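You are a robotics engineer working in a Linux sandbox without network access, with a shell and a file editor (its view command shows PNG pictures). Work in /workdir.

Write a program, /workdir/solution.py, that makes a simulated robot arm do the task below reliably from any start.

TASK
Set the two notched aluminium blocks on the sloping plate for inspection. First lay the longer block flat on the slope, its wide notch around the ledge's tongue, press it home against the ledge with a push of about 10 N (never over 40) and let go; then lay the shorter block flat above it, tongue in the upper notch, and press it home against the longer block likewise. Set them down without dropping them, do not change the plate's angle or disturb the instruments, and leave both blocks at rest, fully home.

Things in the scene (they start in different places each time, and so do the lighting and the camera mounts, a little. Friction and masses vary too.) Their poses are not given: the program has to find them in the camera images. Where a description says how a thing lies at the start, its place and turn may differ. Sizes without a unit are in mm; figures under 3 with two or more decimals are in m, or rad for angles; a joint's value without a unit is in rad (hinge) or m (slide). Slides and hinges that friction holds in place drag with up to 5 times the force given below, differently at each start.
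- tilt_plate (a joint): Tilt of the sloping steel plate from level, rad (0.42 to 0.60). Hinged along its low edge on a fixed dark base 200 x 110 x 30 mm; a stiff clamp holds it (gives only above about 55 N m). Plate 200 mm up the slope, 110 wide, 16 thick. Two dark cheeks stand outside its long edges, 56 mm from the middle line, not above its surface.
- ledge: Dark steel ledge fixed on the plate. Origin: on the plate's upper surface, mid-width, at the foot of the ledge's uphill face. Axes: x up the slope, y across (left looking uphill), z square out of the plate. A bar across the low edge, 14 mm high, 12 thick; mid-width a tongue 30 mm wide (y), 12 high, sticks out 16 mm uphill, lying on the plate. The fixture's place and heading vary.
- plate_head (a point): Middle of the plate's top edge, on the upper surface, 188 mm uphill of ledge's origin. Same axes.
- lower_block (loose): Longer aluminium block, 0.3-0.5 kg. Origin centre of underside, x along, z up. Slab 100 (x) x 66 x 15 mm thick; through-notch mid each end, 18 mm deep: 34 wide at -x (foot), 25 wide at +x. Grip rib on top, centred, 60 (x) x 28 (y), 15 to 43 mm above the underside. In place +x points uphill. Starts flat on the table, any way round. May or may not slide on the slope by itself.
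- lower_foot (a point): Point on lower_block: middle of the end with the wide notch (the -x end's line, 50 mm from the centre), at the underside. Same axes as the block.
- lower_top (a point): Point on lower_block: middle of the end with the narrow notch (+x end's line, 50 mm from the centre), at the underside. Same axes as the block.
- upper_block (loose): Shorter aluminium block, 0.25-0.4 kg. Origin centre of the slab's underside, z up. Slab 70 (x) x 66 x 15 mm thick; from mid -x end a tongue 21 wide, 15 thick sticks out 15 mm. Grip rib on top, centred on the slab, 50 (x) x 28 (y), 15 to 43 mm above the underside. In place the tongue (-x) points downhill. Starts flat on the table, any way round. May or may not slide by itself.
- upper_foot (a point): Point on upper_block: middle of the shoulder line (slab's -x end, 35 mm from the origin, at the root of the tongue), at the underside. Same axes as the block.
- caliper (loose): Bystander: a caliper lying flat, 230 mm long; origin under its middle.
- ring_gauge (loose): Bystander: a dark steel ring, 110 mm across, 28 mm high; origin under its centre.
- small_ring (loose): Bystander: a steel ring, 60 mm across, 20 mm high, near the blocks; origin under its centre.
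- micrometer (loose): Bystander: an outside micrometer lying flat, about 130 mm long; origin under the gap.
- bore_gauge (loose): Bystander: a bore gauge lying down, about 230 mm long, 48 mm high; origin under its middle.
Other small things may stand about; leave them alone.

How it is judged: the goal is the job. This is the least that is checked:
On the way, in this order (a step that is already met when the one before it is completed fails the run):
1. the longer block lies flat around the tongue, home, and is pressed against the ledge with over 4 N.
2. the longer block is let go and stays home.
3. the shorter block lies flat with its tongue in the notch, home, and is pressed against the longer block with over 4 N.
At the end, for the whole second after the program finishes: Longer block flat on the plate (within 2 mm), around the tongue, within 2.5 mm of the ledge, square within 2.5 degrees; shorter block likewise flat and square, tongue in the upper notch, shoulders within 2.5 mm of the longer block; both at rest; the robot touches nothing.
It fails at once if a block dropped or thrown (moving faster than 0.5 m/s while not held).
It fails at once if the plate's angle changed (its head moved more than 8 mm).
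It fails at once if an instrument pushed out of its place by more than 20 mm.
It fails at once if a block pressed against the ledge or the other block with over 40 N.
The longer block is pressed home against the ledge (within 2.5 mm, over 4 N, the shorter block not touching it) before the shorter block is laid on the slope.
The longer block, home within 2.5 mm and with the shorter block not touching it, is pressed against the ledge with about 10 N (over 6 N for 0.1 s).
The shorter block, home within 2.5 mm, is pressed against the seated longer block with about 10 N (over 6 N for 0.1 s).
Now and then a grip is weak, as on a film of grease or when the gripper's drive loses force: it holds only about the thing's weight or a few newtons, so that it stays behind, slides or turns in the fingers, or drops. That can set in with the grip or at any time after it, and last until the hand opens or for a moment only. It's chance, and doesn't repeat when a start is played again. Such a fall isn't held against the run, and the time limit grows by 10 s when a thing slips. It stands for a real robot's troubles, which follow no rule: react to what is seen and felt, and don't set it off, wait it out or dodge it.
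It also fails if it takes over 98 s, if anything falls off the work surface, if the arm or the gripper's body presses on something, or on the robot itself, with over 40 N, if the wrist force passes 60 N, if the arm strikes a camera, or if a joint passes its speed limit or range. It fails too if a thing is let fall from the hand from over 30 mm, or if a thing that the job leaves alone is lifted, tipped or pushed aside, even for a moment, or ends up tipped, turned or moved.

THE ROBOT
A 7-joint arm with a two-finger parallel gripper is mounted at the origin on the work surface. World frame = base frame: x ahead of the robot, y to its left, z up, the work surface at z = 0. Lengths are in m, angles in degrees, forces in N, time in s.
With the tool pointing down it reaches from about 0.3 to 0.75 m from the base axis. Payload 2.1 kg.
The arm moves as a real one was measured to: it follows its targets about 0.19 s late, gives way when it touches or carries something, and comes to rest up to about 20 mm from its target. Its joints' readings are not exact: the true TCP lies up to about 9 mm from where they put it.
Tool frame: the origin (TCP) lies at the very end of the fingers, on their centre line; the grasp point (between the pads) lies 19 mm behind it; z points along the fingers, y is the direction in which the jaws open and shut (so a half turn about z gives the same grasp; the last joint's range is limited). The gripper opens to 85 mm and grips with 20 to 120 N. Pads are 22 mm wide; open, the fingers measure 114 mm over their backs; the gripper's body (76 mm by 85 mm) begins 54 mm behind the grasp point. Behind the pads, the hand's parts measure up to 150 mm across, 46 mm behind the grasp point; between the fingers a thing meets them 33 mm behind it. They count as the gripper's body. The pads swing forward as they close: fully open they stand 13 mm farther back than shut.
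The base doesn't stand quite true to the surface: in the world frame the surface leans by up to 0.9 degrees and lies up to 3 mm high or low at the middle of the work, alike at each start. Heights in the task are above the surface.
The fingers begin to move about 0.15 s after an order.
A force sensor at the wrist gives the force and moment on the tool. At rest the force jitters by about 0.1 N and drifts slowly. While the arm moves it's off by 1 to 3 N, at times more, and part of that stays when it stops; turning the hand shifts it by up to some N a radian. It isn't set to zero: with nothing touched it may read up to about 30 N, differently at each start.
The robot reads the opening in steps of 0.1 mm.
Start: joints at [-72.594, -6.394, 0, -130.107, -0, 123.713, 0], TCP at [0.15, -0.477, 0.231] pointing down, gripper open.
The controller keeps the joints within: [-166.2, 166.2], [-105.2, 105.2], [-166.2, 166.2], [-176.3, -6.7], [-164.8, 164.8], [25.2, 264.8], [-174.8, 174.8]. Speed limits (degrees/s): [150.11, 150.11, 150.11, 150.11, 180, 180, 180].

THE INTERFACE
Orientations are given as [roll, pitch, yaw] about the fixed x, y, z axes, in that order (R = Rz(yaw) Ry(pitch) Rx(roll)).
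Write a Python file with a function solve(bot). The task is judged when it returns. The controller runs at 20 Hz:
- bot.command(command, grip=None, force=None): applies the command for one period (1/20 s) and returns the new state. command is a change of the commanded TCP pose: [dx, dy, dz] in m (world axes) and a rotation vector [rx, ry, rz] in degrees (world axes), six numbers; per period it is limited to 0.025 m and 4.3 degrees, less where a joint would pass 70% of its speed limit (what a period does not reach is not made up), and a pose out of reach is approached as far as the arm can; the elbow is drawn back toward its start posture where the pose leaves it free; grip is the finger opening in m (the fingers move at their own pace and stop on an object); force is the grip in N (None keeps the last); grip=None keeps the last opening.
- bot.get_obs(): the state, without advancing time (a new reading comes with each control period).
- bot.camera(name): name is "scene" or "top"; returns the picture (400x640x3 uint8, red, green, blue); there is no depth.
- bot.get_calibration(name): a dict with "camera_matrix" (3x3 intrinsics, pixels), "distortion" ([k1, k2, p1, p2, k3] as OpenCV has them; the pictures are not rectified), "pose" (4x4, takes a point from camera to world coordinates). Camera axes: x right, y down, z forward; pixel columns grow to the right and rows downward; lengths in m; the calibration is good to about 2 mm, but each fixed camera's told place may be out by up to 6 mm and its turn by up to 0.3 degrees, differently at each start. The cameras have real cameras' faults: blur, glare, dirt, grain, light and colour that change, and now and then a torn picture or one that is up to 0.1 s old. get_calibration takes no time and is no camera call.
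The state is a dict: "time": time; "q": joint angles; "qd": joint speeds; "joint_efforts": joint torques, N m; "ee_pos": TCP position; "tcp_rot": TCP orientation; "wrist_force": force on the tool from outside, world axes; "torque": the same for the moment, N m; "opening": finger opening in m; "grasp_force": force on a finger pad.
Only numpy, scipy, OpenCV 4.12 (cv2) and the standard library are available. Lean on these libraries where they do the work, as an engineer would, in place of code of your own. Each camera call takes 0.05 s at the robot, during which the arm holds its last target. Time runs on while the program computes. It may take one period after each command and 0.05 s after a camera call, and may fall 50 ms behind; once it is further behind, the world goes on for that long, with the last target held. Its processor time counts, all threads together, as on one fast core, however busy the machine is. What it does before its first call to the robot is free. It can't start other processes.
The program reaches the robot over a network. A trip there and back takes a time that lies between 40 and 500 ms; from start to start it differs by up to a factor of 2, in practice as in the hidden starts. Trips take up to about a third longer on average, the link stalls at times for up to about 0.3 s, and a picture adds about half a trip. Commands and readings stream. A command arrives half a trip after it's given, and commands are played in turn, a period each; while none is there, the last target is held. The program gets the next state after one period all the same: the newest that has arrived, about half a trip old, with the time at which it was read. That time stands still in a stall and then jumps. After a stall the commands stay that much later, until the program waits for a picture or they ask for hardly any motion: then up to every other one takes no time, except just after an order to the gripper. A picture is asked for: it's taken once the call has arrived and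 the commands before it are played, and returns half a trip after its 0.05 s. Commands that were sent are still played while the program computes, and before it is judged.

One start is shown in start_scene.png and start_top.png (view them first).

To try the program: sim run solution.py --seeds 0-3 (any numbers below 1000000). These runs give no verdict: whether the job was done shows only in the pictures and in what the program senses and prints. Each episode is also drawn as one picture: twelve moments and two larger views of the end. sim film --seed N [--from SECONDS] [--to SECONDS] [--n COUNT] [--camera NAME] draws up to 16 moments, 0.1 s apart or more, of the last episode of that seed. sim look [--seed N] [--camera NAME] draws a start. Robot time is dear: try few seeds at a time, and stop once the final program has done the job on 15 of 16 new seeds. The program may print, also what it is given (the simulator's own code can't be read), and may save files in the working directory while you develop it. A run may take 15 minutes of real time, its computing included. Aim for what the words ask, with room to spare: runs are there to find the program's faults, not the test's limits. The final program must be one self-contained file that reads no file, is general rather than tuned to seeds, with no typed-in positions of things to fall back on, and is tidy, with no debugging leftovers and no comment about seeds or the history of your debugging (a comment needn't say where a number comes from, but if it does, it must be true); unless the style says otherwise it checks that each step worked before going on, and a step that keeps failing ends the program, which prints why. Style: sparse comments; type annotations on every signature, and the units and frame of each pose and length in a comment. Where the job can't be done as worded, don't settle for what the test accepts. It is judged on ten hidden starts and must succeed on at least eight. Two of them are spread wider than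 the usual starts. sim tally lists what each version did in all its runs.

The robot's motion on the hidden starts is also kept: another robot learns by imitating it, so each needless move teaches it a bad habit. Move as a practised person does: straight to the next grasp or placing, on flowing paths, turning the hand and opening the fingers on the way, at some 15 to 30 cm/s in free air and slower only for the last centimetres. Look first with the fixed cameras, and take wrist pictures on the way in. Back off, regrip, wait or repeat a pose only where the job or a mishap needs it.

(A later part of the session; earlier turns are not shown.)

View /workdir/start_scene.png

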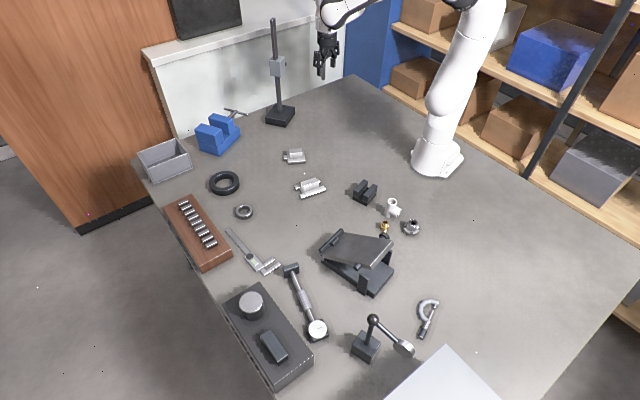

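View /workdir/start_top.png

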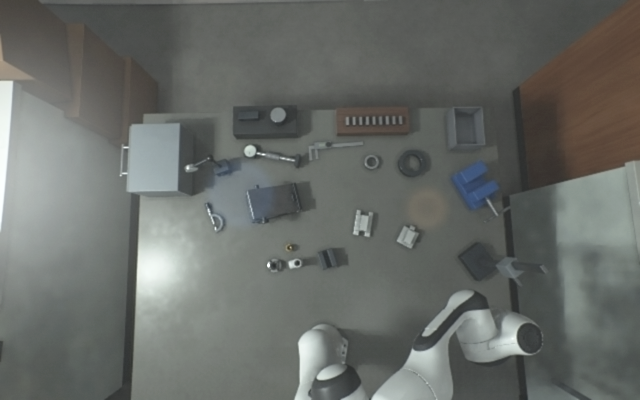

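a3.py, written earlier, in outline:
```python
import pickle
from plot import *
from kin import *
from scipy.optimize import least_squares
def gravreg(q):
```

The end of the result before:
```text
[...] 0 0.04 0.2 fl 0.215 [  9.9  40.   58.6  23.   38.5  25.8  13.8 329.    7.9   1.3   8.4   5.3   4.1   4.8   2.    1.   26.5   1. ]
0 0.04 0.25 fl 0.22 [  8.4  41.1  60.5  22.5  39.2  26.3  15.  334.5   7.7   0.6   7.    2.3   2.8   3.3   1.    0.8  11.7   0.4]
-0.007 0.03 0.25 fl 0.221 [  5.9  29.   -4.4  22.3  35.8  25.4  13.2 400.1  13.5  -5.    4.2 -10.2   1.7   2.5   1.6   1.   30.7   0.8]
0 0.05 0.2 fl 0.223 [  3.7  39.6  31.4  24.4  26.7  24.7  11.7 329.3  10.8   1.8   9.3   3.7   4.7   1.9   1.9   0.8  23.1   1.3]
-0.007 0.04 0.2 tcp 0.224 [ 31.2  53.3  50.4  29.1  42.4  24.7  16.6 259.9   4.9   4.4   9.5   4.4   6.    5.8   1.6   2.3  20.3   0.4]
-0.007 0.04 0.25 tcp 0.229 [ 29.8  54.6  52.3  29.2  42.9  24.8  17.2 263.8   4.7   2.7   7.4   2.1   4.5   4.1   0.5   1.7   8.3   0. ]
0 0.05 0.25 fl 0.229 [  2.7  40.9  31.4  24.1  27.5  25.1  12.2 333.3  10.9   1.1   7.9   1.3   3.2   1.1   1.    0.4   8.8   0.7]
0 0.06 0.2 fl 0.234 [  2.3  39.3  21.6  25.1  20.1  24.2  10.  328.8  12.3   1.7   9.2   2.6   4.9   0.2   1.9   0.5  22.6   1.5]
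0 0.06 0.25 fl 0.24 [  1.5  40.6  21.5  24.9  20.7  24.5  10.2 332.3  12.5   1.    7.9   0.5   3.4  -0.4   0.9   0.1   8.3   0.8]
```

```bash
cd /workdir; cat > a4.py <<'E'
from a3 import *
import glob
for f in sorted(glob.glob('data/g*')):
    o=pickle.load(open(f,'rb'))['obs']; print(o['q'],o['ee_pos'],o['wrist_force'],o['torque'],o['joint_efforts'])
tt=t[0]+0.05*np.arange(len(t))
Kq=np.array([40,30,50,25,35,25,10.]);Kx=np.array([400]*3+[15]*3);Dq=np.array([4,6,5,5,3,2,1.]);Dx=np.array([37]*3+[2]*3)
K=np.diag(Kq)+JF.transpose(0,2,1)@(Kx[:,None]*JF);D=np.diag(Dq)+JF.transpose(0,2,1)@(Dx[:,None]*JF)
best=None
for al in (.036,.038,.039,.04,.042):
    QD=targets(al,np.radians(-.38))
    for delay in (.17,.185,.2,.215,.23):
        qd=np.array([np.interp(t-delay,tt,QD[:,j]) for j in range(7)]).T; e=qd-q
        pd=np.einsum('nij,nj->ni',K,e)-np.einsum('nij,nj->ni',D,qv)
        x=np.linalg.lstsq(G[:700].reshape(-1,21),(tau-pd)[:700].ravel(),rcond=1e-6)[0]
        r=(tau-pd-G@x)[:700]
        if best is None or r.std()<best[0]: best=(r.std(),al,delay,x,r,pd)
print(best[:3]); x,r=best[3:5]
F=g('wrist_force')-g('wrist_force')[0]
net=tau-G@x+np.einsum('nij,ni->nj',JJ[:,:3],F)
for j in range(7):
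    m=(np.abs(qv[:,j])>0.012)&(t<32)&(t>3.5)
    c=np.linalg.lstsq(np.c_[np.sign(qv[m,j]),qv[m,j],np.ones(m.sum())],net[m,j],rcond=None)[0];print(j,c,m.sum())
plot(t[:700],[('res',r)]+[('j%d'%(j+1),np.c_[net[:700,j].clip(-3,3),(qv[:700,j]*10).clip(-2,2)]) for j in range(7)],'z1.png',tags=g('tag'),H=190)
E
python3 a4.py
```

View /workdir/z1.png

```text
[ -72.595   -6.013    0.003 -130.068   -0.001  123.716    0.002] [ 0.149 -0.477  0.228] [  3.371   6.419 -10.748] [ 0.207 -0.01   0.056] [ -0.279 -27.695  -0.412  23.426   0.663   2.562  -0.061]
[ -72.594   -6.012    0.001 -130.069   -0.     123.719   -0.   ] [ 0.149 -0.477  0.228] [ 0.939 -6.163 -2.773] [ 0.019 -0.018  0.018] [ -0.278 -27.69   -0.409  23.433   0.668   2.564  -0.061]
[ -72.592   -6.012    0.002 -130.068   -0.002  123.72     0.   ] [ 0.149 -0.477  0.228] [-0.253 -2.313 -9.235] [ 0.049 -0.134  0.03 ] [ -0.279 -27.695  -0.417  23.426   0.665   2.562  -0.067]
[ -72.593   -6.012    0.    -130.068    0.001  123.718    0.001] [ 0.149 -0.477  0.228] [3.043 0.023 0.352] [-0.006 -0.045  0.016] [ -0.273 -27.693  -0.414  23.421   0.665   2.565  -0.06 ]
[ -72.593   -6.012    0.001 -130.067    0.     123.718   -0.002] [ 0.149 -0.477  0.228] [-7.613 -0.668 -2.285] [-0.022  0.2    0.079] [ -0.277 -27.7    -0.416  23.427   0.662   2.57   -0.068]
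[ -72.593   -6.013    0.001 -130.07     0.     123.717   -0.002] [ 0.149 -0.477  0.228] [ 1.443 -7.541 -1.484] [-0.508 -0.046 -0.235] [ -0.275 -27.701  -0.411  23.418   0.661   2.561  -0.058]
[ -72.595   -6.013    0.001 -130.069   -0.002  123.72    -0.   ] [ 0.149 -0.477  0.228] [-3.325  8.561  0.948] [ 0.273  0.132 -0.235] [ -0.272 -27.69   -0.411  23.427   0.658   2.565  -0.065]
[ -72.594   -6.012    0.001 -130.07     0.     123.717   -0.   ] [ 0.149 -0.477  0.228] [ 1.803 -6.009  0.658] [-0.151 -0.043 -0.042] [ -0.267 -27.699  -0.421  23.433   0.662   2.555  -0.06 ]
[ -72.593   -6.012   -0.001 -130.067    0.001  123.72     0.001] [ 0.149 -0.477  0.228] [-0.147  0.27   5.445] [ 0.089 -0.021 -0.006] [ -0.268 -27.7    -0.415  23.42    0.666   2.562  -0.066]
[ -72.592   -6.013    0.003 -130.066   -0.002  123.719    0.   ] [ 0.15  -0.477  0.228] [-3.336 -2.227 -4.72 ] [-0.063  0.023  0.04 ] [ -0.282 -27.7    -0.407  23.428   0.661   2.558  -0.069]
(np.float64(0.17142121626512177), 0.039, 0.2)
0 [ 0.791 -0.558 -0.368] 196
1 [ 1.211 -1.903 -1.854] 201
2 [ 0.759 -2.242 -0.077] 171
3 [ 0.883 -0.43   0.571] 146
4 [0.714 0.131 0.136] 130
5 [0.799 0.119 0.032] 160
6 [0.441 0.028 0.   ] 191
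```

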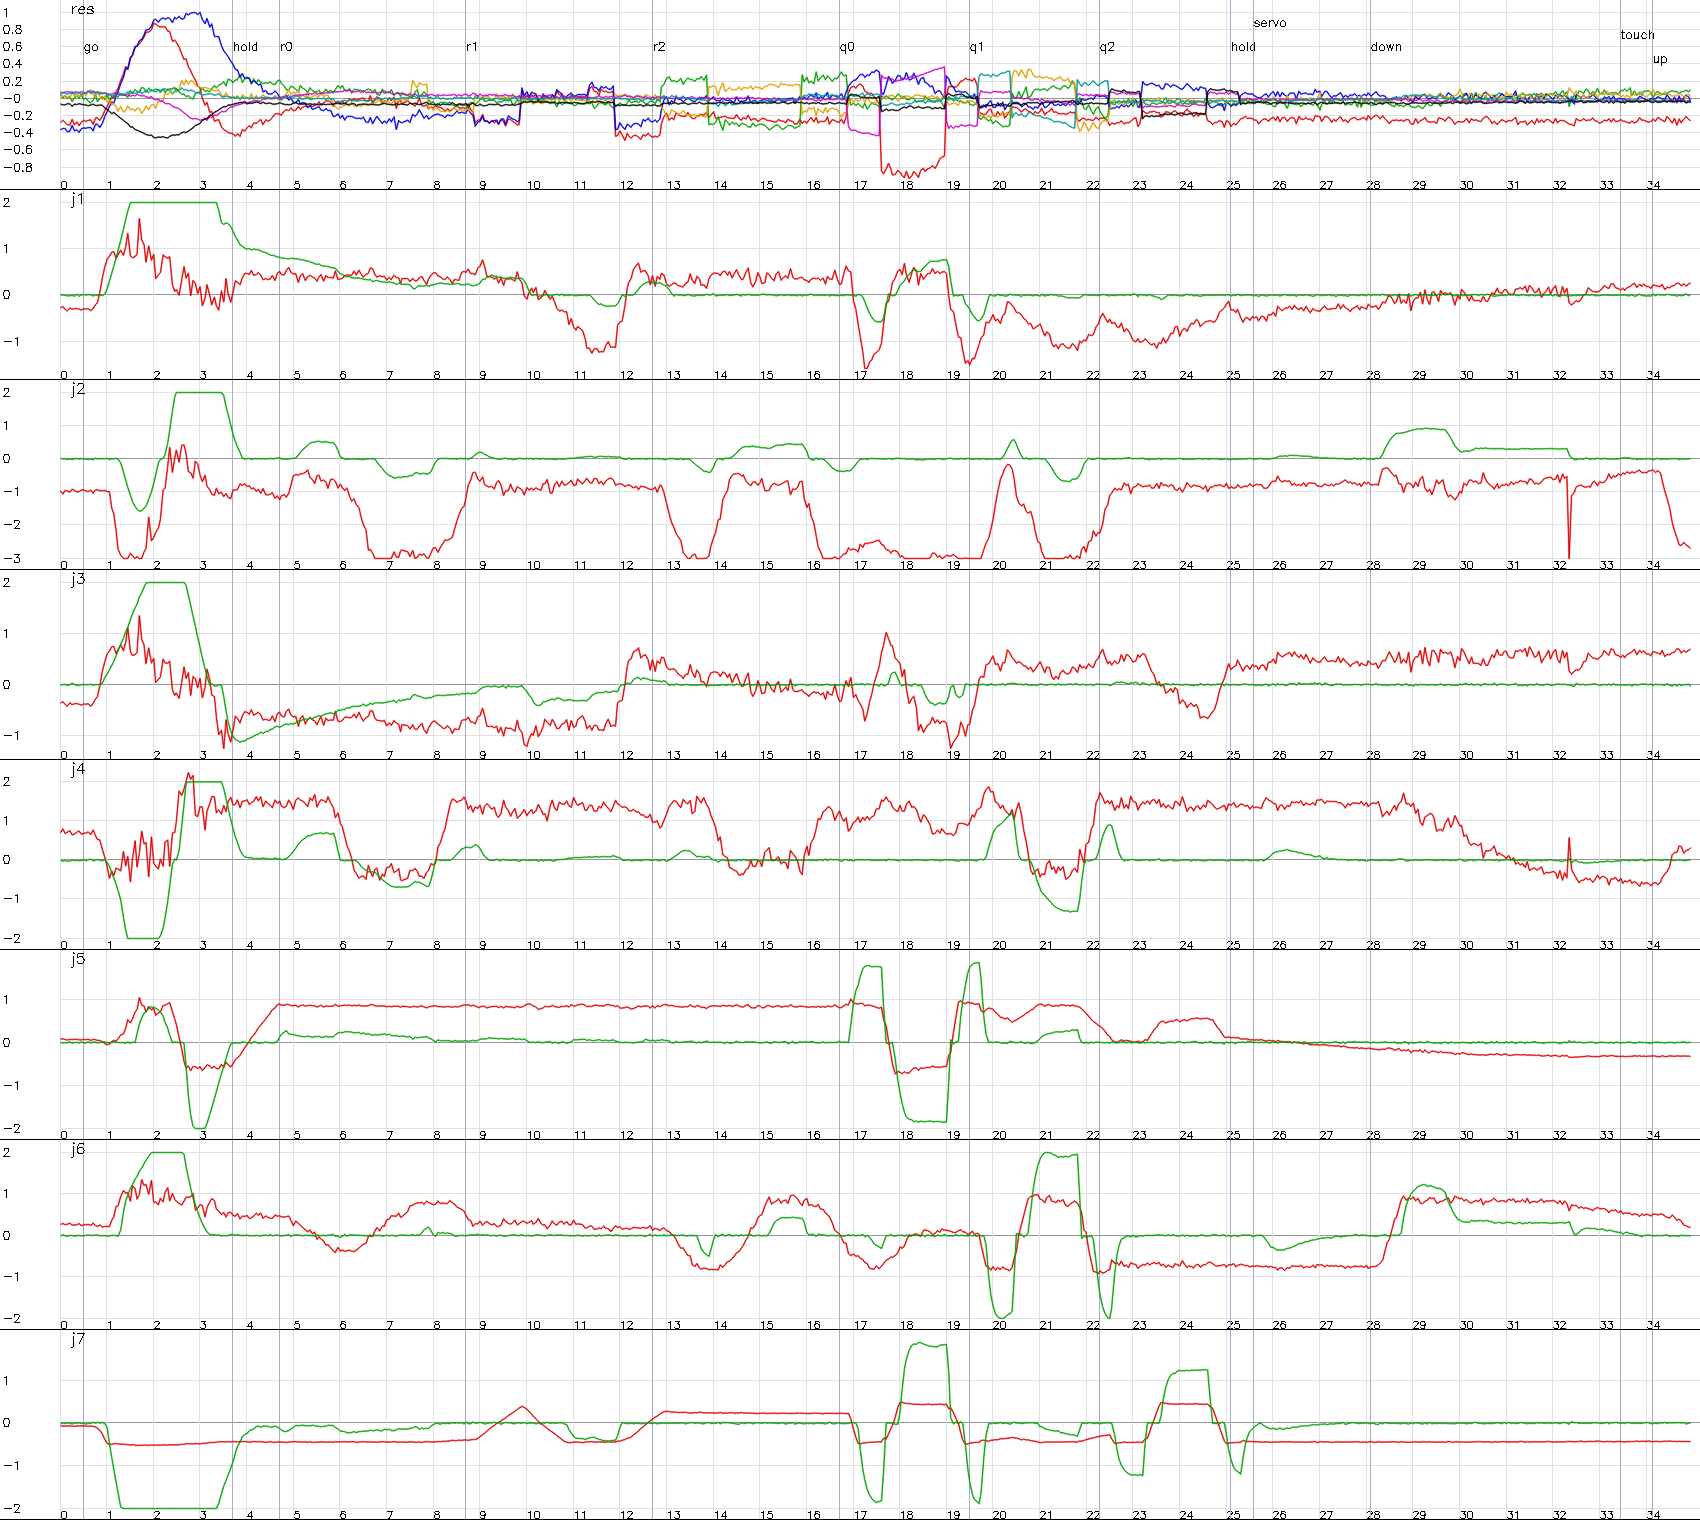

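```bash
cd /workdir; cat > solution.py <<'E'
"""Set the two notched blocks on the sloping plate.

Lengths are in m, angles in rad and forces in N unless a comment says otherwise.
A pose is a 4x4 matrix that takes points from a thing's own frame to the world frame.
The slope frame is the ledge's: x uphill, y across, z out of the plate.
"""
from __future__ import annotations

import itertools
from collections import deque
from typing import Any, Callable, NamedTuple, Optional, Sequence

import cv2
import numpy as np
from scipy.interpolate import BSpline
from scipy.spatial.transform import Rotation

cv2.setNumThreads(1)

Array = np.ndarray
DT = 0.05  # s


class Mishap(Exception):
    """A step did not work."""


# ---------------------------------------------------------------- geometry

def frame(pos: Sequence[float] = (0, 0, 0), yaw: float = 0.0, tilt: float = 0.0) -> Array:
    """Pose at pos (m, parent frame), turned by yaw about z, its x axis raised by tilt."""
    c, s, ct, st = np.cos(yaw), np.sin(yaw), np.cos(tilt), np.sin(tilt)
    return np.array([[c * ct, -s, -c * st, pos[0]], [s * ct, c, -s * st, pos[1]],
                     [st, 0, ct, pos[2]], [0, 0, 0, 1.0]])


def apply(pose: Array, points: Array) -> Array:
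    return points @ pose[:3, :3].T + pose[:3, 3]


def twist(start: Array, end: Array) -> Array:
    """Shift (m) and rotation vector (rad) from one pose to another, world axes."""
    turn = Rotation.from_matrix(end[:3, :3] @ start[:3, :3].T).as_rotvec()
    return np.concatenate([end[:3, 3] - start[:3, 3], turn])


def moved(pose: Array, shift: Array, turn: Sequence[float] = (0, 0, 0)) -> Array:
    """The pose shifted (m) and turned about its own origin (rotation vector), world axes."""
    out = pose.copy()
    out[:3, 3] += shift
    out[:3, :3] = Rotation.from_rotvec(turn).as_matrix() @ pose[:3, :3]
    return out


def limited(vector: Array, length: float) -> Array:
    return vector * min(1.0, length / (np.linalg.norm(vector) + 1e-12))


def wrapped(angle: Any) -> Any:
    return (angle + np.pi) % (2 * np.pi) - np.pi


class Solid:
    """A union of boxes, each (x0, x1, y0, y1, z0, z1) in mm in the solid's frame."""

    def __init__(self, boxes: Sequence[Sequence[float]], piece: Optional[float] = None) -> None:
        """piece (m): the length of edge matched as one; None for a solid that only hides others."""
        bounds = np.array(boxes, float).reshape(-1, 3, 2) / 1000
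        self.lo, self.hi = bounds[..., 0], bounds[..., 1]
        self.corners = np.array([c for box in bounds for c in itertools.product(*box)])
        self.edges = self._edges(bounds, piece) if piece else np.zeros((0, 5, 3))

    def _edges(self, bounds: Array, piece: float) -> Array:
        """Five points (m, own frame) on each piece of each true edge of the union."""
        found = []
        for box, axis in itertools.product(bounds, range(3)):
            across = [(axis + 1) % 3, (axis + 2) % 3]
            cuts = np.unique(np.clip(bounds[:, axis], *box[axis]))
            for corner, (a, b) in itertools.product(itertools.product(*box[across]), zip(cuts, cuts[1:])):
                probes = np.full((4, 3), (a + b) / 2)
                probes[:, across] = corner + 1e-4 * np.array([(1, 1), (1, -1), (-1, 1), (-1, -1)])
                if b - a < 0.009 or np.sum(self.distance(probes) == 0) % 2 == 0:
                    continue
                ends = np.linspace(a + 0.002, b - 0.002, int(np.ceil((b - a) / piece)) + 1)
                for start, end in zip(ends, ends[1:]):
                    points = np.empty((5, 3))
                    points[:, axis] = np.linspace(start, end, 11)[1::2]
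                    points[:, across] = corner
                    found.append(points)
        return np.unique(np.round(found, 6), axis=0)

    def distance(self, points: Array) -> Array:
        """Distance (m) of points (own frame) from the solid."""
        outside = np.maximum(np.maximum(self.lo - points[:, None], points[:, None] - self.hi), 0)
        return np.linalg.norm(outside, axis=2).min(1)

    def hides(self, pose: Array, eye: Array, points: Array) -> Array:
        """Which points (m, world) the solid hides from the eye (m, world)."""
        inverse = np.linalg.inv(pose)
        origin = apply(inverse, points)[:, None]
        ray = apply(inverse, eye) - origin + 1e-9
        a, b = (self.lo + 3e-4 - origin) / ray, (self.hi - 3e-4 - origin) / ray
        near, far = np.minimum(a, b).max(2), np.maximum(a, b).min(2)
        return ((near < far) & (far > 0)).any(1)


Parts = Sequence[tuple[Solid, Array]]  # solids with their world poses
Model = Callable[[Array], Parts]


class Block(NamedTuple):
    name: str
    solid: Solid
    home: float  # m, slope x of the block's origin when it is home
    engage: float  # m, how far the tongue reaches into the notch
    weight: float  # N, typical


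LONGER = Block("longer block", Solid([
    (-32, 32, -33, 33, 0, 15), (-50, -32, 17, 33, 0, 15), (-50, -32, -33, -17, 0, 15),
    (32, 50, 12.5, 33, 0, 15), (32, 50, -33, -12.5, 0, 15), (-30, 30, -14, 14, 15, 43)], 0.03),
    0.050, 0.016, 3.9)
SHORTER = Block("shorter block", Solid([
    (-35, 35, -33, 33, 0, 15), (-50, -35, -10.5, 10.5, 0, 15), (-25, 25, -14, 14, 15, 43)], 0.03),
    0.135, 0.015, 3.2)
PLATE = Solid([(-12, 188, -55, 55, -16, 0), (-12, 0, -55, 55, 0, 14), (0, 16, -15, 15, 0, 12)], 0.04)
BASE = Solid([(-1, 196, -55, 55, 0, 29)], 0.055)
CHEEKS = Solid([(142, 170, 56, 64, 0, 85), (142, 170, -64, -56, 0, 85)])
HAND = Solid([(-12, 12, 14, 29, -40, 0), (-12, 12, -29, -14, -40, 0), (-20, 20, -62, 62, -100, -40),
              (-42, 42, -45, 45, -175, -73), (-55, 55, -55, 55, -340, -175)])  # tool frame
HINGE_HEIGHT = 0.040  # m above the table
LEDGE_FROM_HINGE = (0.012, 0.0, 0.008)  # m, slope axes


def on_table(p: Array) -> Array:
    """World pose of a thing standing at p = (x, y, yaw), world frame."""
    return frame((p[0], p[1], 0), p[2])


def fixture_parts(p: Array) -> Parts:
    """p = (x, y of the hinge's middle, heading of uphill, tilt), world frame."""
    base = on_table(p)
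    slope = base @ frame((0, 0, HINGE_HEIGHT), 0, p[3]) @ frame(LEDGE_FROM_HINGE)
    return [(PLATE, slope), (BASE, base), (CHEEKS, base)]


def edges_of(parts: Parts) -> Array:
    return np.concatenate([apply(pose, solid.edges) for solid, pose in parts])


# ---------------------------------------------------------------- vision

CELL, LAYER, TURNS = 0.004, 0.012, 8  # search grid (m), height step (m), edge directions
GRID_ORIGIN, GRID_SHAPE, MARGIN = np.array([0.05, -0.80]), (245, 380), 56  # m, world; cells; cells


class View:
    """The edges in one camera's pictures."""

    def __init__(self, calibration: dict, pictures: Sequence[Array]) -> None:
        self.matrix, self.distortion = calibration["camera_matrix"], calibration["distortion"]
        self.eye, self.inverse = calibration["pose"][:3, 3], np.linalg.inv(calibration["pose"])
        self.image = np.sqrt(np.mean(pictures, 0, dtype=np.float32) + 10)
        smooth = cv2.GaussianBlur(self.image, (0, 0), 0.6)
        self.gradients = [cv2.Scharr(smooth, -1, 1, 0, scale=1 / 32), cv2.Scharr(smooth, -1, 0, 1, scale=1 / 32)]
        gx, gy = (cv2.cvtColor(g, cv2.COLOR_RGB2GRAY) for g in self.gradients)
        self.noise = 1.5 * float(np.median(np.abs(gx[100:300:2, 160:480:2])))
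        scale = 1 / (gx * gx + gy * gy + max(0.12, 2.5 * self.noise) ** 2)
        # Doubled-angle edge direction, so that an edge counts whichever side is brighter.
        self.field = cv2.GaussianBlur(cv2.merge([(gx * gx - gy * gy) * scale, 2 * gx * gy * scale]), (0, 0), 0.7)
        self.layers: dict[int, list[Array]] = {}

    def project(self, points: Array) -> Array:
        """Pixels of points (m, world)."""
        local = apply(self.inverse, points)
        x, y = local[..., 0] / local[..., 2], local[..., 1] / local[..., 2]
        k1, k2, p1, p2, k3 = self.distortion
        r = x * x + y * y
        radial = 1 + r * (k1 + r * (k2 + r * k3))
        bent = np.stack([x * radial + 2 * p1 * x * y + p2 * (r + 2 * x * x),
                         y * radial + 2 * p2 * x * y + p1 * (r + 2 * y * y)], -1)
        return bent * np.diag(self.matrix)[:2] + self.matrix[:2, 2]

    def visible(self, parts: Parts, others: Parts = ()) -> tuple[Array, Array, Array]:
        """Which edge pieces of the parts show, their normals in the picture and their weights."""
        edges = edges_of(parts)
        points = edges[:, ::2].reshape(-1, 3)
        hidden = np.any([solid.hides(pose, self.eye, points) for solid, pose in [*parts, *others]], 0)
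        along = self.project(edges[:, 4]) - self.project(edges[:, 0])
        length = np.linalg.norm(along, axis=1)
        shown = ~hidden.reshape(-1, 3).any(1) & (length > 1.6)
        normals = along[shown, ::-1] * (-1, 1) / length[shown, None]
        return shown, normals, np.minimum(length[shown] / 6.4, 1)

    def contrast(self, pixels: Array, normals: Array, offsets: Array) -> Array:
        """Gradient across each edge piece, at each offset (pixels) along its normal."""
        where = pixels[:, None] + offsets[:, None, None] * normals[:, None, None]
        where = where.astype(np.float32).reshape(len(pixels), -1, 2)
        across = sum(cv2.remap(g, where, None, cv2.INTER_CUBIC).reshape(len(pixels), -1, 5, 3).mean(2)
                     * normals[:, k, None, None] for k, g in enumerate(self.gradients))
        return np.sqrt(np.mean(across ** 2, 2))

    def agreement(self, parts: Parts, shifts: Array, others: Parts = ()) -> Array:
        """How well the parts' edges match the picture after each of the shifts (m, world)."""
        shown, normals, weights = self.visible(parts, others)
        if not shown.any():
            return np.zeros(len(shifts))
        points = edges_of(parts)[shown, 1::2]
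        centre = points.mean((0, 1))
        where = self.project(points).reshape(1, -1, 2) + (self.project(centre + shifts) - self.project(centre))[:, None]
        field = cv2.remap(self.field, where.astype(np.float32), None, cv2.INTER_LINEAR)
        doubled = np.c_[normals[:, 0] ** 2 - normals[:, 1] ** 2, 2 * normals[:, 0] * normals[:, 1]]
        return np.einsum("snk,nk->s", field, np.repeat(doubled * weights[:, None], 2, 0)) / (2 * weights.sum())

    def layer(self, level: int) -> list[Array]:
        """Edge strength per direction on the search grid at the height level * LAYER."""
        if level not in self.layers:
            cells = np.moveaxis(np.indices(np.array(GRID_SHAPE) // 5), 0, -1) * 5 + 2
            points = np.dstack([GRID_ORIGIN + CELL * cells, np.full(cells.shape[:2], level * LAYER)])
            where = cv2.resize(self.project(points).astype(np.float32), GRID_SHAPE[::-1])
            cos, sin = cv2.split(cv2.remap(self.field, where, None, cv2.INTER_LINEAR))
            self.layers[level] = [cv2.addWeighted(cos, np.cos(a), sin, np.sin(a), 0)
                                  for a in np.arange(TURNS) * 2 * np.pi / TURNS]
        return self.layers[level]

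    def votes(self, parts: Parts, centre: Array) -> Array:
        """Match of the parts, given at centre (m, world x y), when moved to each grid cell."""
        shown, normals, _ = self.visible(parts)
        points = edges_of(parts)[shown, 2]
        turns = np.rint(np.arctan2(normals[:, 1], normals[:, 0]) / np.pi * TURNS).astype(int) % TURNS
        levels = np.rint(points[:, 2] / LAYER).astype(int)
        points += (self.eye - points) * ((levels * LAYER - points[:, 2]) / (self.eye[2] - points[:, 2]))[:, None]
        cells = MARGIN + np.rint((points[:, :2] - centre) / CELL).astype(int)
        rows, cols = np.array(GRID_SHAPE) - 2 * MARGIN
        total = np.zeros((rows, cols), np.float32)
        for level, turn, (i, j) in zip(levels.tolist(), turns.tolist(), cells.tolist()):
            total += self.layer(level)[turn][i:i + rows, j:j + cols]
        return cv2.dilate(total, np.ones((3, 3), np.uint8)) / len(points)


class Fit(NamedTuple):
    params: Array
    shifts: Array  # m, world: where each camera sees the thing, less where params put it
    scores: Array  # share of the edges found, per camera


def shift_grid(axes: Array, reach: float) -> Array:
    """Shifts (m, world) on a square grid spanned by the first two columns of axes."""
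    steps = np.arange(-reach, reach + 1e-6, 0.0015)
    return np.array(list(itertools.product(steps, steps))) @ axes[:3, :2].T


def refine(views: Sequence[View], model: Model, guess: Array, spread: Sequence[float],
           shifts: Array, shift_spread: float, others: Parts = ()) -> Fit:
    """Pull the model's edges onto the pictures' edges; spreads are prior standard deviations."""
    n = len(guess)
    state = np.concatenate([guess, shifts.ravel()])
    prior = np.concatenate([guess, shifts.ravel() * (shift_spread < 0.001)])
    stiffness = np.concatenate([spread, np.full(shifts.size, shift_spread)]) ** -2.0
    for reach in (2.0, 1.5, 1.0, 1.0):  # pixels
        offsets = np.arange(-reach - 1, reach + 1.01, 0.25)
        parts = model(state[:n])
        edges = edges_of(parts)
        nudged = np.array([edges_of(model(state[:n] + d))[:, 2] for d in 1e-4 * np.eye(n)]
                          + [edges[:, 2] + d for d in 1e-4 * np.eye(3)])
        rows, gaps, trusts, scores = [np.zeros((0, len(state)))], [np.zeros(0)], [np.zeros(0)], []
        for k, view in enumerate(views):
            shown, normals, weights = view.visible(parts, others)
            if shown.sum() < 4:
                scores.append(0.0)
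                continue
            columns = np.arange(3) + n + 3 * k
            pixels = view.project(edges[shown] + state[columns])
            g = view.contrast(pixels, normals, offsets)
            floor = max(0.15, 2 * view.noise)
            before, here, after = g[:, :-2], g[:, 1:-1], g[:, 2:]
            strength = ((here >= before) & (here > after)) * here ** 2 / (here ** 2 + floor ** 2)
            best = (np.sqrt(strength) * np.exp(-0.5 * (offsets[1:-1] / reach) ** 2)).argmax(1)
            a, b, c, trust = (x[np.arange(len(g)), best] for x in (before, here, after, strength))
            gap = offsets[best + 1] + 0.25 * np.clip(0.5 * (a - c) / (a - 2 * b + c - 1e-9), -1, 1)
            row = np.zeros((len(g), len(state)))
            row[:, [*range(n), *columns]] = np.sum(
                (view.project(nudged[:, shown] + state[columns]) - pixels[:, 2]) * normals, 2).T / 1e-4
            rows.append(row)
            gaps.append(gap)
            trusts.append(trust * weights)
            scores.append(np.average(trust * np.exp(-2 * gap ** 2), weights=weights))
        rows, gaps, trusts = map(np.concatenate, (rows, gaps, trusts))
        change = np.zeros(len(state))
        for _ in range(6):
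            w = trusts / (1 + ((gaps - rows @ change) / (0.4 * reach)) ** 2) / 0.4 ** 2
            change = np.linalg.solve(rows.T @ (rows * w[:, None]) + np.diag(stiffness),
                                     rows.T @ (w * gaps) + stiffness * (prior - state))
        state = state + change
    return Fit(state[:n], state[n:].reshape(-1, 3), np.array(scores))


def search(views: Sequence[View], model: Model, shapes: Sequence[Sequence[float]],
           spread: Sequence[float], count: int) -> list[Fit]:
    """The best places for a model with params (x, y, yaw, ...); shapes list the (yaw, ...) to try."""
    shapes = np.array(shapes)
    centre = GRID_ORIGIN + CELL * np.array(GRID_SHAPE) / 2
    votes = np.array([sum(view.votes(model(np.r_[centre, shape]), centre) for view in views) for shape in shapes])
    grid = shift_grid(np.eye(3), 0.012)
    fits = []
    for _ in range(count):
        k, i, j = np.unravel_index(votes.argmax(), votes.shape)
        votes[np.abs(wrapped(shapes[:, 0] - shapes[k, 0])) < 0.4, max(i - 6, 0):i + 7, max(j - 6, 0):j + 7] = -1
        guess = np.r_[GRID_ORIGIN + CELL * (MARGIN + np.array([i, j])), shapes[k]]
        shifts = np.array([grid[view.agreement(model(guess), grid).argmax()] for view in views])
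        fits.append(refine(views, model, guess, spread, shifts, 0.005))
    return sorted(fits, key=lambda fit: -fit.scores.sum())


def find_fixture(views: Sequence[View]) -> Fit:
    shapes = list(itertools.product(np.radians(np.arange(0, 360, 6)), (0.465, 0.555)))
    return search(views, fixture_parts, shapes, (0.03, 0.03, 0.1, 0.08), 3)[0]


def find_on_table(views: Sequence[View], block: Block, taken: Sequence[Array]) -> Fit:
    """The block standing on the table, away from the taken places (m, world)."""
    def model(p: Array) -> Parts:
        return [(block.solid, on_table(p))]

    spread = (0.03, 0.03, 0.2)
    fits = search(views, model, np.radians(np.arange(0, 360, 10))[:, None], spread, 6)
    fits = [f for f in fits if all(np.linalg.norm(f.params[:2] - p[:2]) > 0.05 for p in taken)]
    if not fits:
        raise Mishap(f"cannot see the {block.name}")
    best = fits[0]
    both_ways = [refine(views, model, best.params + (0, 0, turn), spread, best.shifts, 0.005) for turn in (0, np.pi)]
    return max(both_ways, key=lambda fit: fit.scores.sum())


def find_on_slope(views: Sequence[View], block: Block, fixture: Fit, guess: Array,
                  reach: float, others: Parts) -> Fit:
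    """The block flat on the plate within reach (m) of guess = (x, y, yaw), slope frame."""
    slope = fixture_parts(fixture.params)[0][1]

    def model(p: Array) -> Parts:
        return [(block.solid, slope @ frame((p[0], p[1], 0), p[2]))]

    grid = shift_grid(slope, reach)
    match = sum(view.agreement(model(guess), grid + shift, others) for view, shift in zip(views, fixture.shifts))
    start = guess + np.r_[grid[match.argmax()] @ slope[:3, :2], 0]
    return refine(views, model, start, (0.01, 0.01, 0.03), fixture.shifts, 0.0005, others)


# ---------------------------------------------------------------- arm

LINKS = ((0, 0.333, 0), (0, 0, -1), (0, 0.316, 1), (0.0825, 0, 1),
         (-0.0825, 0.384, -1), (0, 0, 1), (0.088, 0, 1))  # a (m), d (m), twist in quarter turns
FLANGE, TOOL = 0.107, 0.1734  # m along tool z: last joint to flange, flange to TCP
START_JOINTS = np.radians([-72.594, -6.394, 0, -130.107, 0, 123.713, 0])
JOINT_STIFFNESS = np.diag([40.0, 30, 50, 25, 35, 25, 10])  # N m/rad
FLANGE_STIFFNESS = np.diag([400.0, 400, 400, 15, 15, 15])  # N/m, N m/rad
JOINT_FRICTION = 0.9 * np.array([0.8, 1.15, 0.75, 0.9, 0.72, 0.8, 0.44])  # N m
JOINT_BIAS = np.array([-0.1, -1.85, 0, 0.57, 0.1, 0, 0])  # N m
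ELBOW_RETURN = 0.039  # per period
UP = np.array([0.0, 0.0, 1.0])


def kinematics(q: Array) -> tuple[Array, Array, Array]:
    """World pose of the TCP, and the Jacobians at the TCP and at the flange."""
    pose, joints = np.eye(4), []
    for (a, d, sa), angle in zip(LINKS, q):
        ca, c, s = 1 - abs(sa), np.cos(angle), np.sin(angle)
        pose = pose @ np.array([[c, -s, 0, a], [s * ca, c * ca, -sa, -d * sa],
                                [s * sa, c * sa, ca, d * ca], [0, 0, 0, 1]])
        joints.append(pose)
    origins, axes = np.array(joints)[:, :3, 3], np.array(joints)[:, :3, 2]
    flange, tcp = pose @ frame((0, 0, FLANGE)), pose @ frame((0, 0, FLANGE + TOOL))
    return tcp, *(np.vstack([np.cross(axes, p[:3, 3] - origins).T, axes.T]) for p in (tcp, flange))


class Arm:
    """Makes the soft arm follow a goal pose by offsetting its target for friction and load."""

    def __init__(self, bot: Any) -> None:
        self.bot = bot
        self.obs = bot.get_obs()
        self.fresh = True
        self.target = kinematics(START_JOINTS)[0]  # the controller's commanded pose, world
        self.goal = self.pose
        self.goals = deque([self.goal] * 30, maxlen=30)
        self.wrenches = deque([self.wrench] * 8, maxlen=8)
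        self.lag = 7  # periods from a goal to the reading that shows it
        self.trim = np.zeros(6)  # m and rad, world axes
        self.drag = np.zeros(7)  # each joint's friction, -1 to 1
        self.payload = 0.0

    @property
    def pose(self) -> Array:
        """Measured world pose of the TCP."""
        pose = frame(self.obs["ee_pos"])
        pose[:3, :3] = Rotation.from_euler("xyz", self.obs["tcp_rot"], degrees=True).as_matrix()
        return pose

    @property
    def wrench(self) -> Array:
        """Force and moment about the flange, world axes, with the sensor's offset."""
        return np.concatenate([self.obs["wrist_force"], self.obs["torque"]])

    def step(self, goal: Array, push: Array = np.zeros(3), yielding: Sequence[Array] = (),
             grip: Optional[float] = None, force: Optional[float] = None) -> None:
        """One period toward the goal (TCP, world), exerting push (N, world).

        Position errors along the yielding directions (world) are left uncorrected.
        """
        q = np.radians(self.obs["q"])
        _, jacobian, flange = kinematics(q)
        inverse = np.linalg.pinv(jacobian)

        correction = np.zeros(6)
        if self.fresh:
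            error = twist(self.pose, self.goals[-self.lag])
            pace = twist(self.goals[-self.lag - 2], self.goals[-self.lag + 2]) / (4 * DT)
            for direction in yielding:
                error[:3] -= direction * (direction @ error[:3])
            calm = 1 / (1 + np.sum((pace[:3] / 0.04) ** 2) + np.sum((pace[3:] / 0.15) ** 2))
            correction = calm * 0.5 / self.lag * error
            self.trim = np.clip(self.trim + correction, -np.repeat([0.012, 0.05], 3), np.repeat([0.012, 0.05], 3))

        travel = inverse @ (twist(self.goal, goal) + correction)
        travel -= ELBOW_RETURN * q[2] * (np.eye(7) - inverse @ jacobian)[2]
        self.drag = np.clip(self.drag + np.clip(travel / 0.001, -0.6, 0.6), -1, 1)
        torque = JOINT_FRICTION * self.drag + JOINT_BIAS + jacobian[:3].T @ (push + self.payload * UP)
        stiffness = JOINT_STIFFNESS + flange.T @ FLANGE_STIFFNESS @ flange
        offset = jacobian @ np.linalg.solve(stiffness, torque) + self.trim

        change = twist(self.target, moved(goal, offset[:3], offset[3:]))
        shift, turn = limited(change[:3], 0.022), limited(change[3:], np.radians(4.2))
        self.target = moved(self.target, shift, turn)
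        self.goal = goal
        self.goals.append(goal)
        before = self.obs["time"]
        self.obs = self.bot.command(np.concatenate([shift, np.degrees(turn)]), grip, force)
        self.fresh = self.obs["time"] > before
        if self.fresh:
            self.wrenches.append(self.wrench)

    def look(self, cameras: Sequence[str], repeats: int = 1) -> list[View]:
        start = self.bot.get_obs()["time"]
        pictures = [[self.bot.camera(name) for name in cameras] for _ in range(repeats)]
        self.obs = self.bot.get_obs()
        self.picture_time = (self.obs["time"] - start) / (repeats * len(cameras))
        self.goals.extend([self.goal] * self.lag)
        return [View(self.bot.get_calibration(name), shots) for name, shots in zip(cameras, zip(*pictures))]


# ---------------------------------------------------------------- paths

SPEED, TURN_RATE, ACCELERATION = 0.28, np.radians(72), 0.6  # m/s, rad/s, m/s^2
CREEP = 0.022  # m/s, toward a contact


def curve(start: Array, via: Sequence[Array], end: Array, spin: float,
          turning: tuple[float, float] = (0.1, 0.85)) -> list[Array]:
    """TCP poses (world) along a spline steered by via points (m, world).

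    The hand spins about the vertical by spin and takes on the end's tilt over the turning part of the way.
    """
    points = np.array([start[:3, 3], *via, end[:3, 3]])
    degree = min(3, len(points) - 1)
    knots = np.r_[[0] * degree, np.linspace(0, 1, len(points) - degree + 1), [1] * degree]
    s = np.linspace(0, 1, 100)
    share = np.clip((s - turning[0]) / (turning[1] - turning[0]), 0, 1)
    share = (share * share * (3 - 2 * share))[:, None]
    tilt = twist(moved(start, np.zeros(3), spin * UP), end)[3:]
    lean = twist(moved(start, np.zeros(3), np.cross(-start[:3, 2], UP)), start)[3:] * 0
    turns = Rotation.from_rotvec(share * tilt) * Rotation.from_rotvec(share * spin * UP)
    poses = np.tile(np.eye(4), (len(s), 1, 1))
    poses[:, :3, :3] = turns.as_matrix() @ start[:3, :3]
    poses[:, :3, 3] = BSpline(knots, points, degree)(s)
    return list(poses)


def timed(poses: Sequence[Array], end_speed: float = 0.0) -> list[Array]:
    """One pose per period along the path, within the speed limits."""
    poses = np.array(poses)
    turns = Rotation.from_matrix(poses[:, :3, :3])
    steps = np.c_[np.diff(poses[:, :3, 3], axis=0), (turns[1:] * turns[:-1].inv()).as_rotvec()]
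    lengths = 1e-9 + np.linalg.norm([np.linalg.norm(steps[:, :3], axis=1),
                                     np.linalg.norm(steps[:, 3:], axis=1) * SPEED / TURN_RATE], 4, axis=0)
    along = np.r_[0, np.cumsum(lengths)]
    left = along[-1] - along
    speed = np.minimum.reduce([np.full(len(along), SPEED), np.sqrt(2 * ACCELERATION * along),
                               np.sqrt(end_speed ** 2 + 2 * ACCELERATION * left), max(end_speed, 0.02) + 3.5 * left])
    times = np.r_[0, np.cumsum(2 * lengths / (speed[1:] + speed[:-1]))]
    ticks = np.linspace(0, times[-1], int(np.ceil(times[-1] / DT)) + 1)[1:]
    index = np.interp(np.interp(ticks, times, along), along, np.arange(len(along)))
    whole = np.minimum(index.astype(int), len(steps) - 1)
    return [moved(poses[i], f * steps[i, :3], f * steps[i, 3:]) for i, f in zip(whole, index - whole)]


def heading(pose: Array) -> float:
    """World yaw of the pose's x axis, from its y axis, which stays level on the slope."""
    side = np.cross(pose[:3, 1], UP) * np.sign(pose[2, 2])
    return float(np.arctan2(side[1], side[0]))


def wrist_angle(tcp: Array) -> float:
    """Roughly the last joint's angle at a TCP pose (world)."""
    return float(wrapped(np.arctan2(tcp[1, 3], tcp[0, 3]) - heading(tcp)))


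def spin_between(start: Array, end: Array) -> float:
    """Turn of the hand about the vertical that keeps the last joint in range."""
    swing = np.arctan2(end[1, 3], end[0, 3]) - np.arctan2(start[1, 3], start[0, 3])
    return float(swing - wrist_angle(end) + wrist_angle(start))


# ---------------------------------------------------------------- the job

CAMERAS = ("scene", "top")
GRASP_HEIGHT = 0.020  # m, TCP above the block's underside
OPEN = 0.062  # m
GRIP, LIGHT_GRIP = 60.0, 25.0
PRESS, SEAT = 11.0, 5.0  # along the slope, and onto the plate
GRASPS = [frame((0, 0, GRASP_HEIGHT), yaw) @ np.diag([1.0, -1, -1, 1]) for yaw in (0, np.pi)]  # TCP, block frame


def note(arm: Arm, *what: Any) -> None:
    arm.bot.note(*what)


class Job:
    def __init__(self, bot: Any) -> None:
        self.arm = Arm(bot)
        views = self.arm.look(CAMERAS, 2)
        self.arm.lag = int(np.clip(round((self.arm.picture_time / 1.5 + 0.17) / DT), 4, 16))
        self.fixture = find_fixture(views)
        self.parts = list(fixture_parts(self.fixture.params))
        self.slope = self.parts[0][1]
        longer = find_on_table(views, LONGER, [])
        shorter = find_on_table(views, SHORTER, [longer.params])
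        self.places = {LONGER.name: on_table(longer.params), SHORTER.name: on_table(shorter.params)}
        self.offset = np.zeros(3)  # m, slope frame: the arm's reading less the cameras'
        note(self.arm, "fit", self.fixture, longer, shorter, self.arm.lag)

    def follow(self, poses: Sequence[Array], grip: Optional[float] = None) -> None:
        for pose in poses:
            self.arm.step(pose, grip=grip)

    def pick(self, block: Block) -> Array:
        arm, place = self.arm, self.places[block.name]
        home = self.slope @ frame((block.home, 0, 0))

        def effort(grasp: Array) -> float:
            take, lay = place @ grasp, home @ grasp
            strain = max(abs(wrist_angle(take)), abs(wrist_angle(lay))) > np.radians(160)
            return abs(spin_between(arm.goal, take)) + 1.5 * abs(spin_between(take, lay)) + 10 * strain

        grasp = min(GRASPS, key=effort)
        take = place @ grasp
        start = arm.goal
        via = [take[:3, 3] + h * place[:3, 2] for h in (0.13, 0.06)]
        if start[2, 2] > -0.97:
            via = [start[:3, 3] - h * start[:3, 2] for h in (0.05, 0.10)] + via
        note(arm, "reach")
        self.follow(timed(curve(start, via, take, spin_between(start, take), (0.1 if len(via) > 2 else 0, 0.75))), OPEN)
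        note(arm, "close")
        for _ in range(3):
            arm.step(take)
        for _ in range(40):
            arm.step(take, yielding=np.eye(3), grip=0.0, force=GRIP)
            if arm.obs["grasp_force"] > 0.6 * GRIP:
                break
        return grasp

    def carry(self, block: Block, grasp: Array) -> None:
        arm = self.arm
        normal = self.slope[:3, 2]
        hover = self.slope @ frame(np.array([block.home + block.engage + 0.016, 0, 0.014]) + self.offset) @ grasp
        start = arm.goal
        via = [start[:3, 3] + h * UP for h in (0.05, 0.12)] + [hover[:3, 3] + h * normal for h in (0.09, 0.04)]
        note(arm, "carry")
        for k, pose in enumerate(timed(curve(start, via, hover, spin_between(start, hover), (0.15, 0.85)), CREEP)):
            arm.payload = block.weight * min(1, (k + 1) / 3)
            arm.step(pose)

    def felt(self) -> tuple[Array, Array]:
        """Contact force and its moment about the held block's origin, slope axes."""
        wrench = np.mean(list(self.arm.wrenches)[-2:], 0) - self.tare
        pose = self.arm.pose
        lever = pose[:3, 3] - TOOL * pose[:3, 2] - (pose @ self.held)[:3, 3]
        return wrench[:3] @ self.slope[:3, :3], (wrench[3:] + np.cross(lever, wrench[:3])) @ self.slope[:3, :3]

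    def place_of(self, tcp: Array) -> Array:
        """Position (m, slope frame) of the held block's origin for a TCP pose (world)."""
        return (np.linalg.inv(self.slope) @ tcp @ self.held)[:3, 3]

    def touch_step(self, velocity: Sequence[float], press: Optional[float], seat: float, level: Sequence[float] = (1, 1, 0), **kw: Any) -> None:
        arm, axes = self.arm, self.slope[:3, :3]
        force, moment = self.felt()
        want = np.array([press or 0.0, 0, seat])
        self.asked.append(self.asked[-1] + np.clip(want - self.asked[-1], -1.2, 1.2))
        error = self.asked[-arm.lag] - force
        self.extra += arm.fresh * 0.4 / arm.lag * np.clip(error, -5, 5) * (press is not None, 0, 1)
        self.extra = np.clip(self.extra, -8, 8)
        turn = axes @ (np.clip(0.06 * moment, -0.04, 0.04) * level * DT) * arm.fresh
        block = moved(arm.goal @ self.held, axes @ np.array(velocity) * DT, turn)
        note(arm, None, force, moment, self.place_of(arm.pose), self.place_of(arm.goal), self.asked[-1] + self.extra)
        arm.step(block @ np.linalg.inv(self.held), -axes @ (self.asked[-1] + self.extra), axes.T[[0, 2]], **kw)

    def rebase(self, axis: int) -> None:
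        """Turn the goal's lead over the hand along a slope axis into a push."""
        arm = self.arm
        lead = (self.place_of(arm.goal) - self.place_of(arm.pose))[axis]
        arm.goal = moved(arm.goal, -lead * self.slope[:3, axis])
        now = self.asked[-1].copy()
        now[axis] = self.felt()[0][axis]
        self.asked += [now] * arm.lag

    def lay(self, block: Block, grasp: Array) -> None:
        arm, normal = self.arm, self.slope[:3, 2]
        self.held = np.linalg.inv(grasp)
        self.asked, self.extra = [np.zeros(3)] * 30, np.zeros(3)
        note(arm, "descend")
        for k in range(60):
            if k <= arm.lag - 1:
                self.tare = np.median(list(arm.wrenches)[-5:], 0)
            arm.step(moved(arm.goal, -CREEP * DT * normal), yielding=[normal], force=LIGHT_GRIP)
            if k >= arm.lag and min((np.array(arm.wrenches)[-2:, :3] - self.tare[:3]) @ normal) > 1.5:
                break
        else:
            raise Mishap("no plate")
        self.rebase(2)
        note(arm, "level")
        for _ in range(25):
            self.touch_step((0, 0, 0), None, 8.0)
        note(arm, "look")
        at = self.place_of(arm.pose)
        views = arm.look(CAMERAS)
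        others = [(HAND, arm.pose)] + self.parts[3:]
        fit = find_on_slope(views, block, self.fixture, np.r_[at[:2] - self.offset[:2], 0], 0.018, others)
        note(arm, "seen", fit, at)
        self.offset = at - np.r_[fit.params[:2], 0]
        note(arm, "slide")
        for _ in range(120):
            goal = self.place_of(arm.goal) - self.offset
            side = np.clip(-goal[1] / DT, -0.015, 0.015)
            self.touch_step((-0.018 if abs(goal[1]) < 0.003 else 0, side, 0), None, SEAT, force=GRIP)
            if self.felt()[0][0] > 5:
                break
        self.rebase(0)
        note(arm, "press", self.place_of(arm.pose) - self.offset)
        for _ in range(30):
            self.touch_step((0, 0, 0), PRESS, SEAT, (1, 1, 1))
        note(arm, "look")
        at = self.place_of(arm.pose)
        views = arm.look(CAMERAS)
        others = [(HAND, arm.pose)] + self.parts[3:]
        fit = find_on_slope(views, block, self.fixture, np.r_[at[:2] - self.offset[:2], 0], 0.018, others)
        note(arm, "seen", fit, at - self.offset)
        note(arm, "ease")
        for _ in range(12):
            self.touch_step((0, 0, 0), 1.5, 2.5, (0, 0, 0))
        arm.payload = 0
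        note(arm, "open")
        for _ in range(30):
            arm.step(arm.goal, yielding=np.eye(3), grip=OPEN)
            if arm.obs["opening"] > 0.034:
                break
        self.parts.append((block.solid, self.slope @ frame((block.home, 0, 0))))

    def run(self) -> None:
        for block in (LONGER, SHORTER):
            grasp = self.pick(block)
            self.carry(block, grasp)
            self.lay(block, grasp)
        start = self.arm.goal
        note(self.arm, "away")
        self.follow(timed(curve(start, [], moved(start, 0.09 * self.slope[:3, 2]), 0)))
        self.arm.look(CAMERAS)


def solve(bot: Any) -> None:
    Job(bot).run()
E
cat > wrap.txt <<'E'


_solve = solve
def solve(bot):
    import pickle, os, traceback, time
    np.set_printoptions(precision=4, suppress=True, linewidth=220)
    class P:
        def __init__(s): s.L=[]; s.I=[]; s.N=[]; s.tag='start'; s.x=None
        def get_obs(s): return bot.get_obs()
        def get_calibration(s,n): return bot.get_calibration(n)
        def camera(s,n):
            im=bot.camera(n); s.I.append((n,len(s.L),bot.get_obs(),im)); return im
        def command(s,c,grip=None,force=None):
            o=bot.command(c,grip,force); s.L.append(dict(o,cmd=np.array(c),tag=s.tag,x=s.x,goal=s.arm.goal,trim=s.arm.trim.copy(),drag=s.arm.drag.copy(),grip=grip,force=force,payload=s.arm.payload)); s.x=None; return o
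        def note(s,tag,*a):
            if tag is None: s.x=a; return
            s.tag=tag; s.N.append((len(s.L),tag,a))
            if a: print('%.1f'%bot.get_obs()['time'],tag,*[(x.params,x.scores.round(2)) if isinstance(x,Fit) else x for x in a])
    p=P(); init=Arm.__init__
    def i2(self,b): init(self,b); p.arm=self
    Arm.__init__=i2
    try: _solve(p)
    except Exception: traceback.print_exc(file=__import__('sys').stdout)
    fn='logs/r%d.pkl'%int(time.time()*10)
    pickle.dump(dict(L=p.L,I=p.I,N=[(i,t,[tuple(x) if isinstance(x,Fit) else x for x in a]) for i,t,a in p.N],cal={n:bot.get_calibration(n) for n in ('scene','top')}),open(fn,'wb')); print(fn)
E
cat > go.sh <<'E'
#!/bin/bash
cat solution.py wrap.txt > dev.py; sim run dev.py --seeds $1 | tee -a runs.txt
E
chmod +x go.sh
cat > t4.py <<'E'
import solution as S, pickle,glob,time,numpy as np
np.set_printoptions(precision=4,suppress=True,linewidth=200)
for f in sorted(glob.glob('data/g*')):
    d=pickle.load(open(f,'rb')); t=time.time()
    V=[S.View(d[n+'_cal'],d[n]) for n in('scene','top')]
    a=S.find_fixture(V); t1=time.time()-t; b=S.find_on_table(V,S.LONGER,[]); c=S.find_on_table(V,S.SHORTER,[b.params])
    print(round(t1,2),round(time.time()-t,2),*[(x.params,x.scores.round(2)) for x in (a,b,c)])
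E
OMP_NUM_THREADS=1 python3 t4.py | sed 's/array//g'
```

```text
3.24 3.64 (([0.4976, 0.1763, 1.1748, 0.5997]), ([0.64, 0.49])) (([ 0.5259, -0.0698,  0.1744]), ([0.69, 0.8 ])) (([ 0.5992, -0.364 ,  4.3386]), ([0.78, 0.71]))
0.91 1.33 (([0.6427, 0.0531, 1.9251, 0.5157]), ([0.66, 0.57])) (([ 0.5383, -0.241 ,  6.0618]), ([0.6 , 0.68])) (([ 0.5854, -0.078 ,  0.4367]), ([0.73, 0.74]))
0.67 1.26 (([0.4983, 0.1109, 1.2397, 0.5561]), ([0.65, 0.54])) (([ 0.5651, -0.1923,  0.2687]), ([0.79, 0.78])) (([ 0.569 , -0.0432,  0.2802]), ([0.86, 0.76]))
0.74 1.13 (([0.5078, 0.1313, 1.6502, 0.4344]), ([0.71, 0.58])) (([ 0.5473, -0.0585,  4.0137]), ([0.62, 0.74])) (([ 0.467 , -0.3696,  1.8725]), ([0.47, 0.73]))
0.72 1.23 (([0.4811, 0.2089, 1.2323, 0.5589]), ([0.63, 0.74])) (([ 0.5411, -0.0215,  0.6042]), ([0.57, 0.75])) (([ 0.4881, -0.2037,  4.2053]), ([0.78, 0.76]))
0.83 1.37 (([ 0.496 , -0.0005,  1.3935,  0.4544]), ([0.59, 0.49])) (([ 0.5714, -0.1694,  4.3441]), ([0.73, 0.72])) (([ 0.6511, -0.2734,  0.8446]), ([0.7 , 0.64]))
0.72 1.31 (([0.4802, 0.1406, 1.4757, 0.5742]), ([0.43, 0.61])) (([ 0.5601, -0.4   ,  3.9201]), ([0.55, 0.72])) (([0.6121, 0.0023, 2.8241]), ([0.67, 0.8 ]))
0.74 1.22 (([0.5926, 0.03  , 1.3402, 0.486 ]), ([0.57, 0.53])) (([ 0.512 , -0.2011,  3.141 ]), ([0.69, 0.77])) (([ 0.5823, -0.0783,  1.2252]), ([0.77, 0.72]))
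0.77 1.33 (([0.5294, 0.1281, 1.8088, 0.5743]), ([0.68, 0.56])) (([0.5564, 0.0096, 3.6244]), ([0.47, 0.82])) (([ 0.4618, -0.3093,  4.6069]), ([0.41, 0.79]))
0.83 1.41 (([0.6257, 0.1028, 1.7893, 0.5702]), ([0.63, 0.54])) (([ 0.5729, -0.3152,  3.5089]), ([0.78, 0.67])) (([ 0.4933, -0.0154,  0.3061]), ([0.7 , 0.58]))
```

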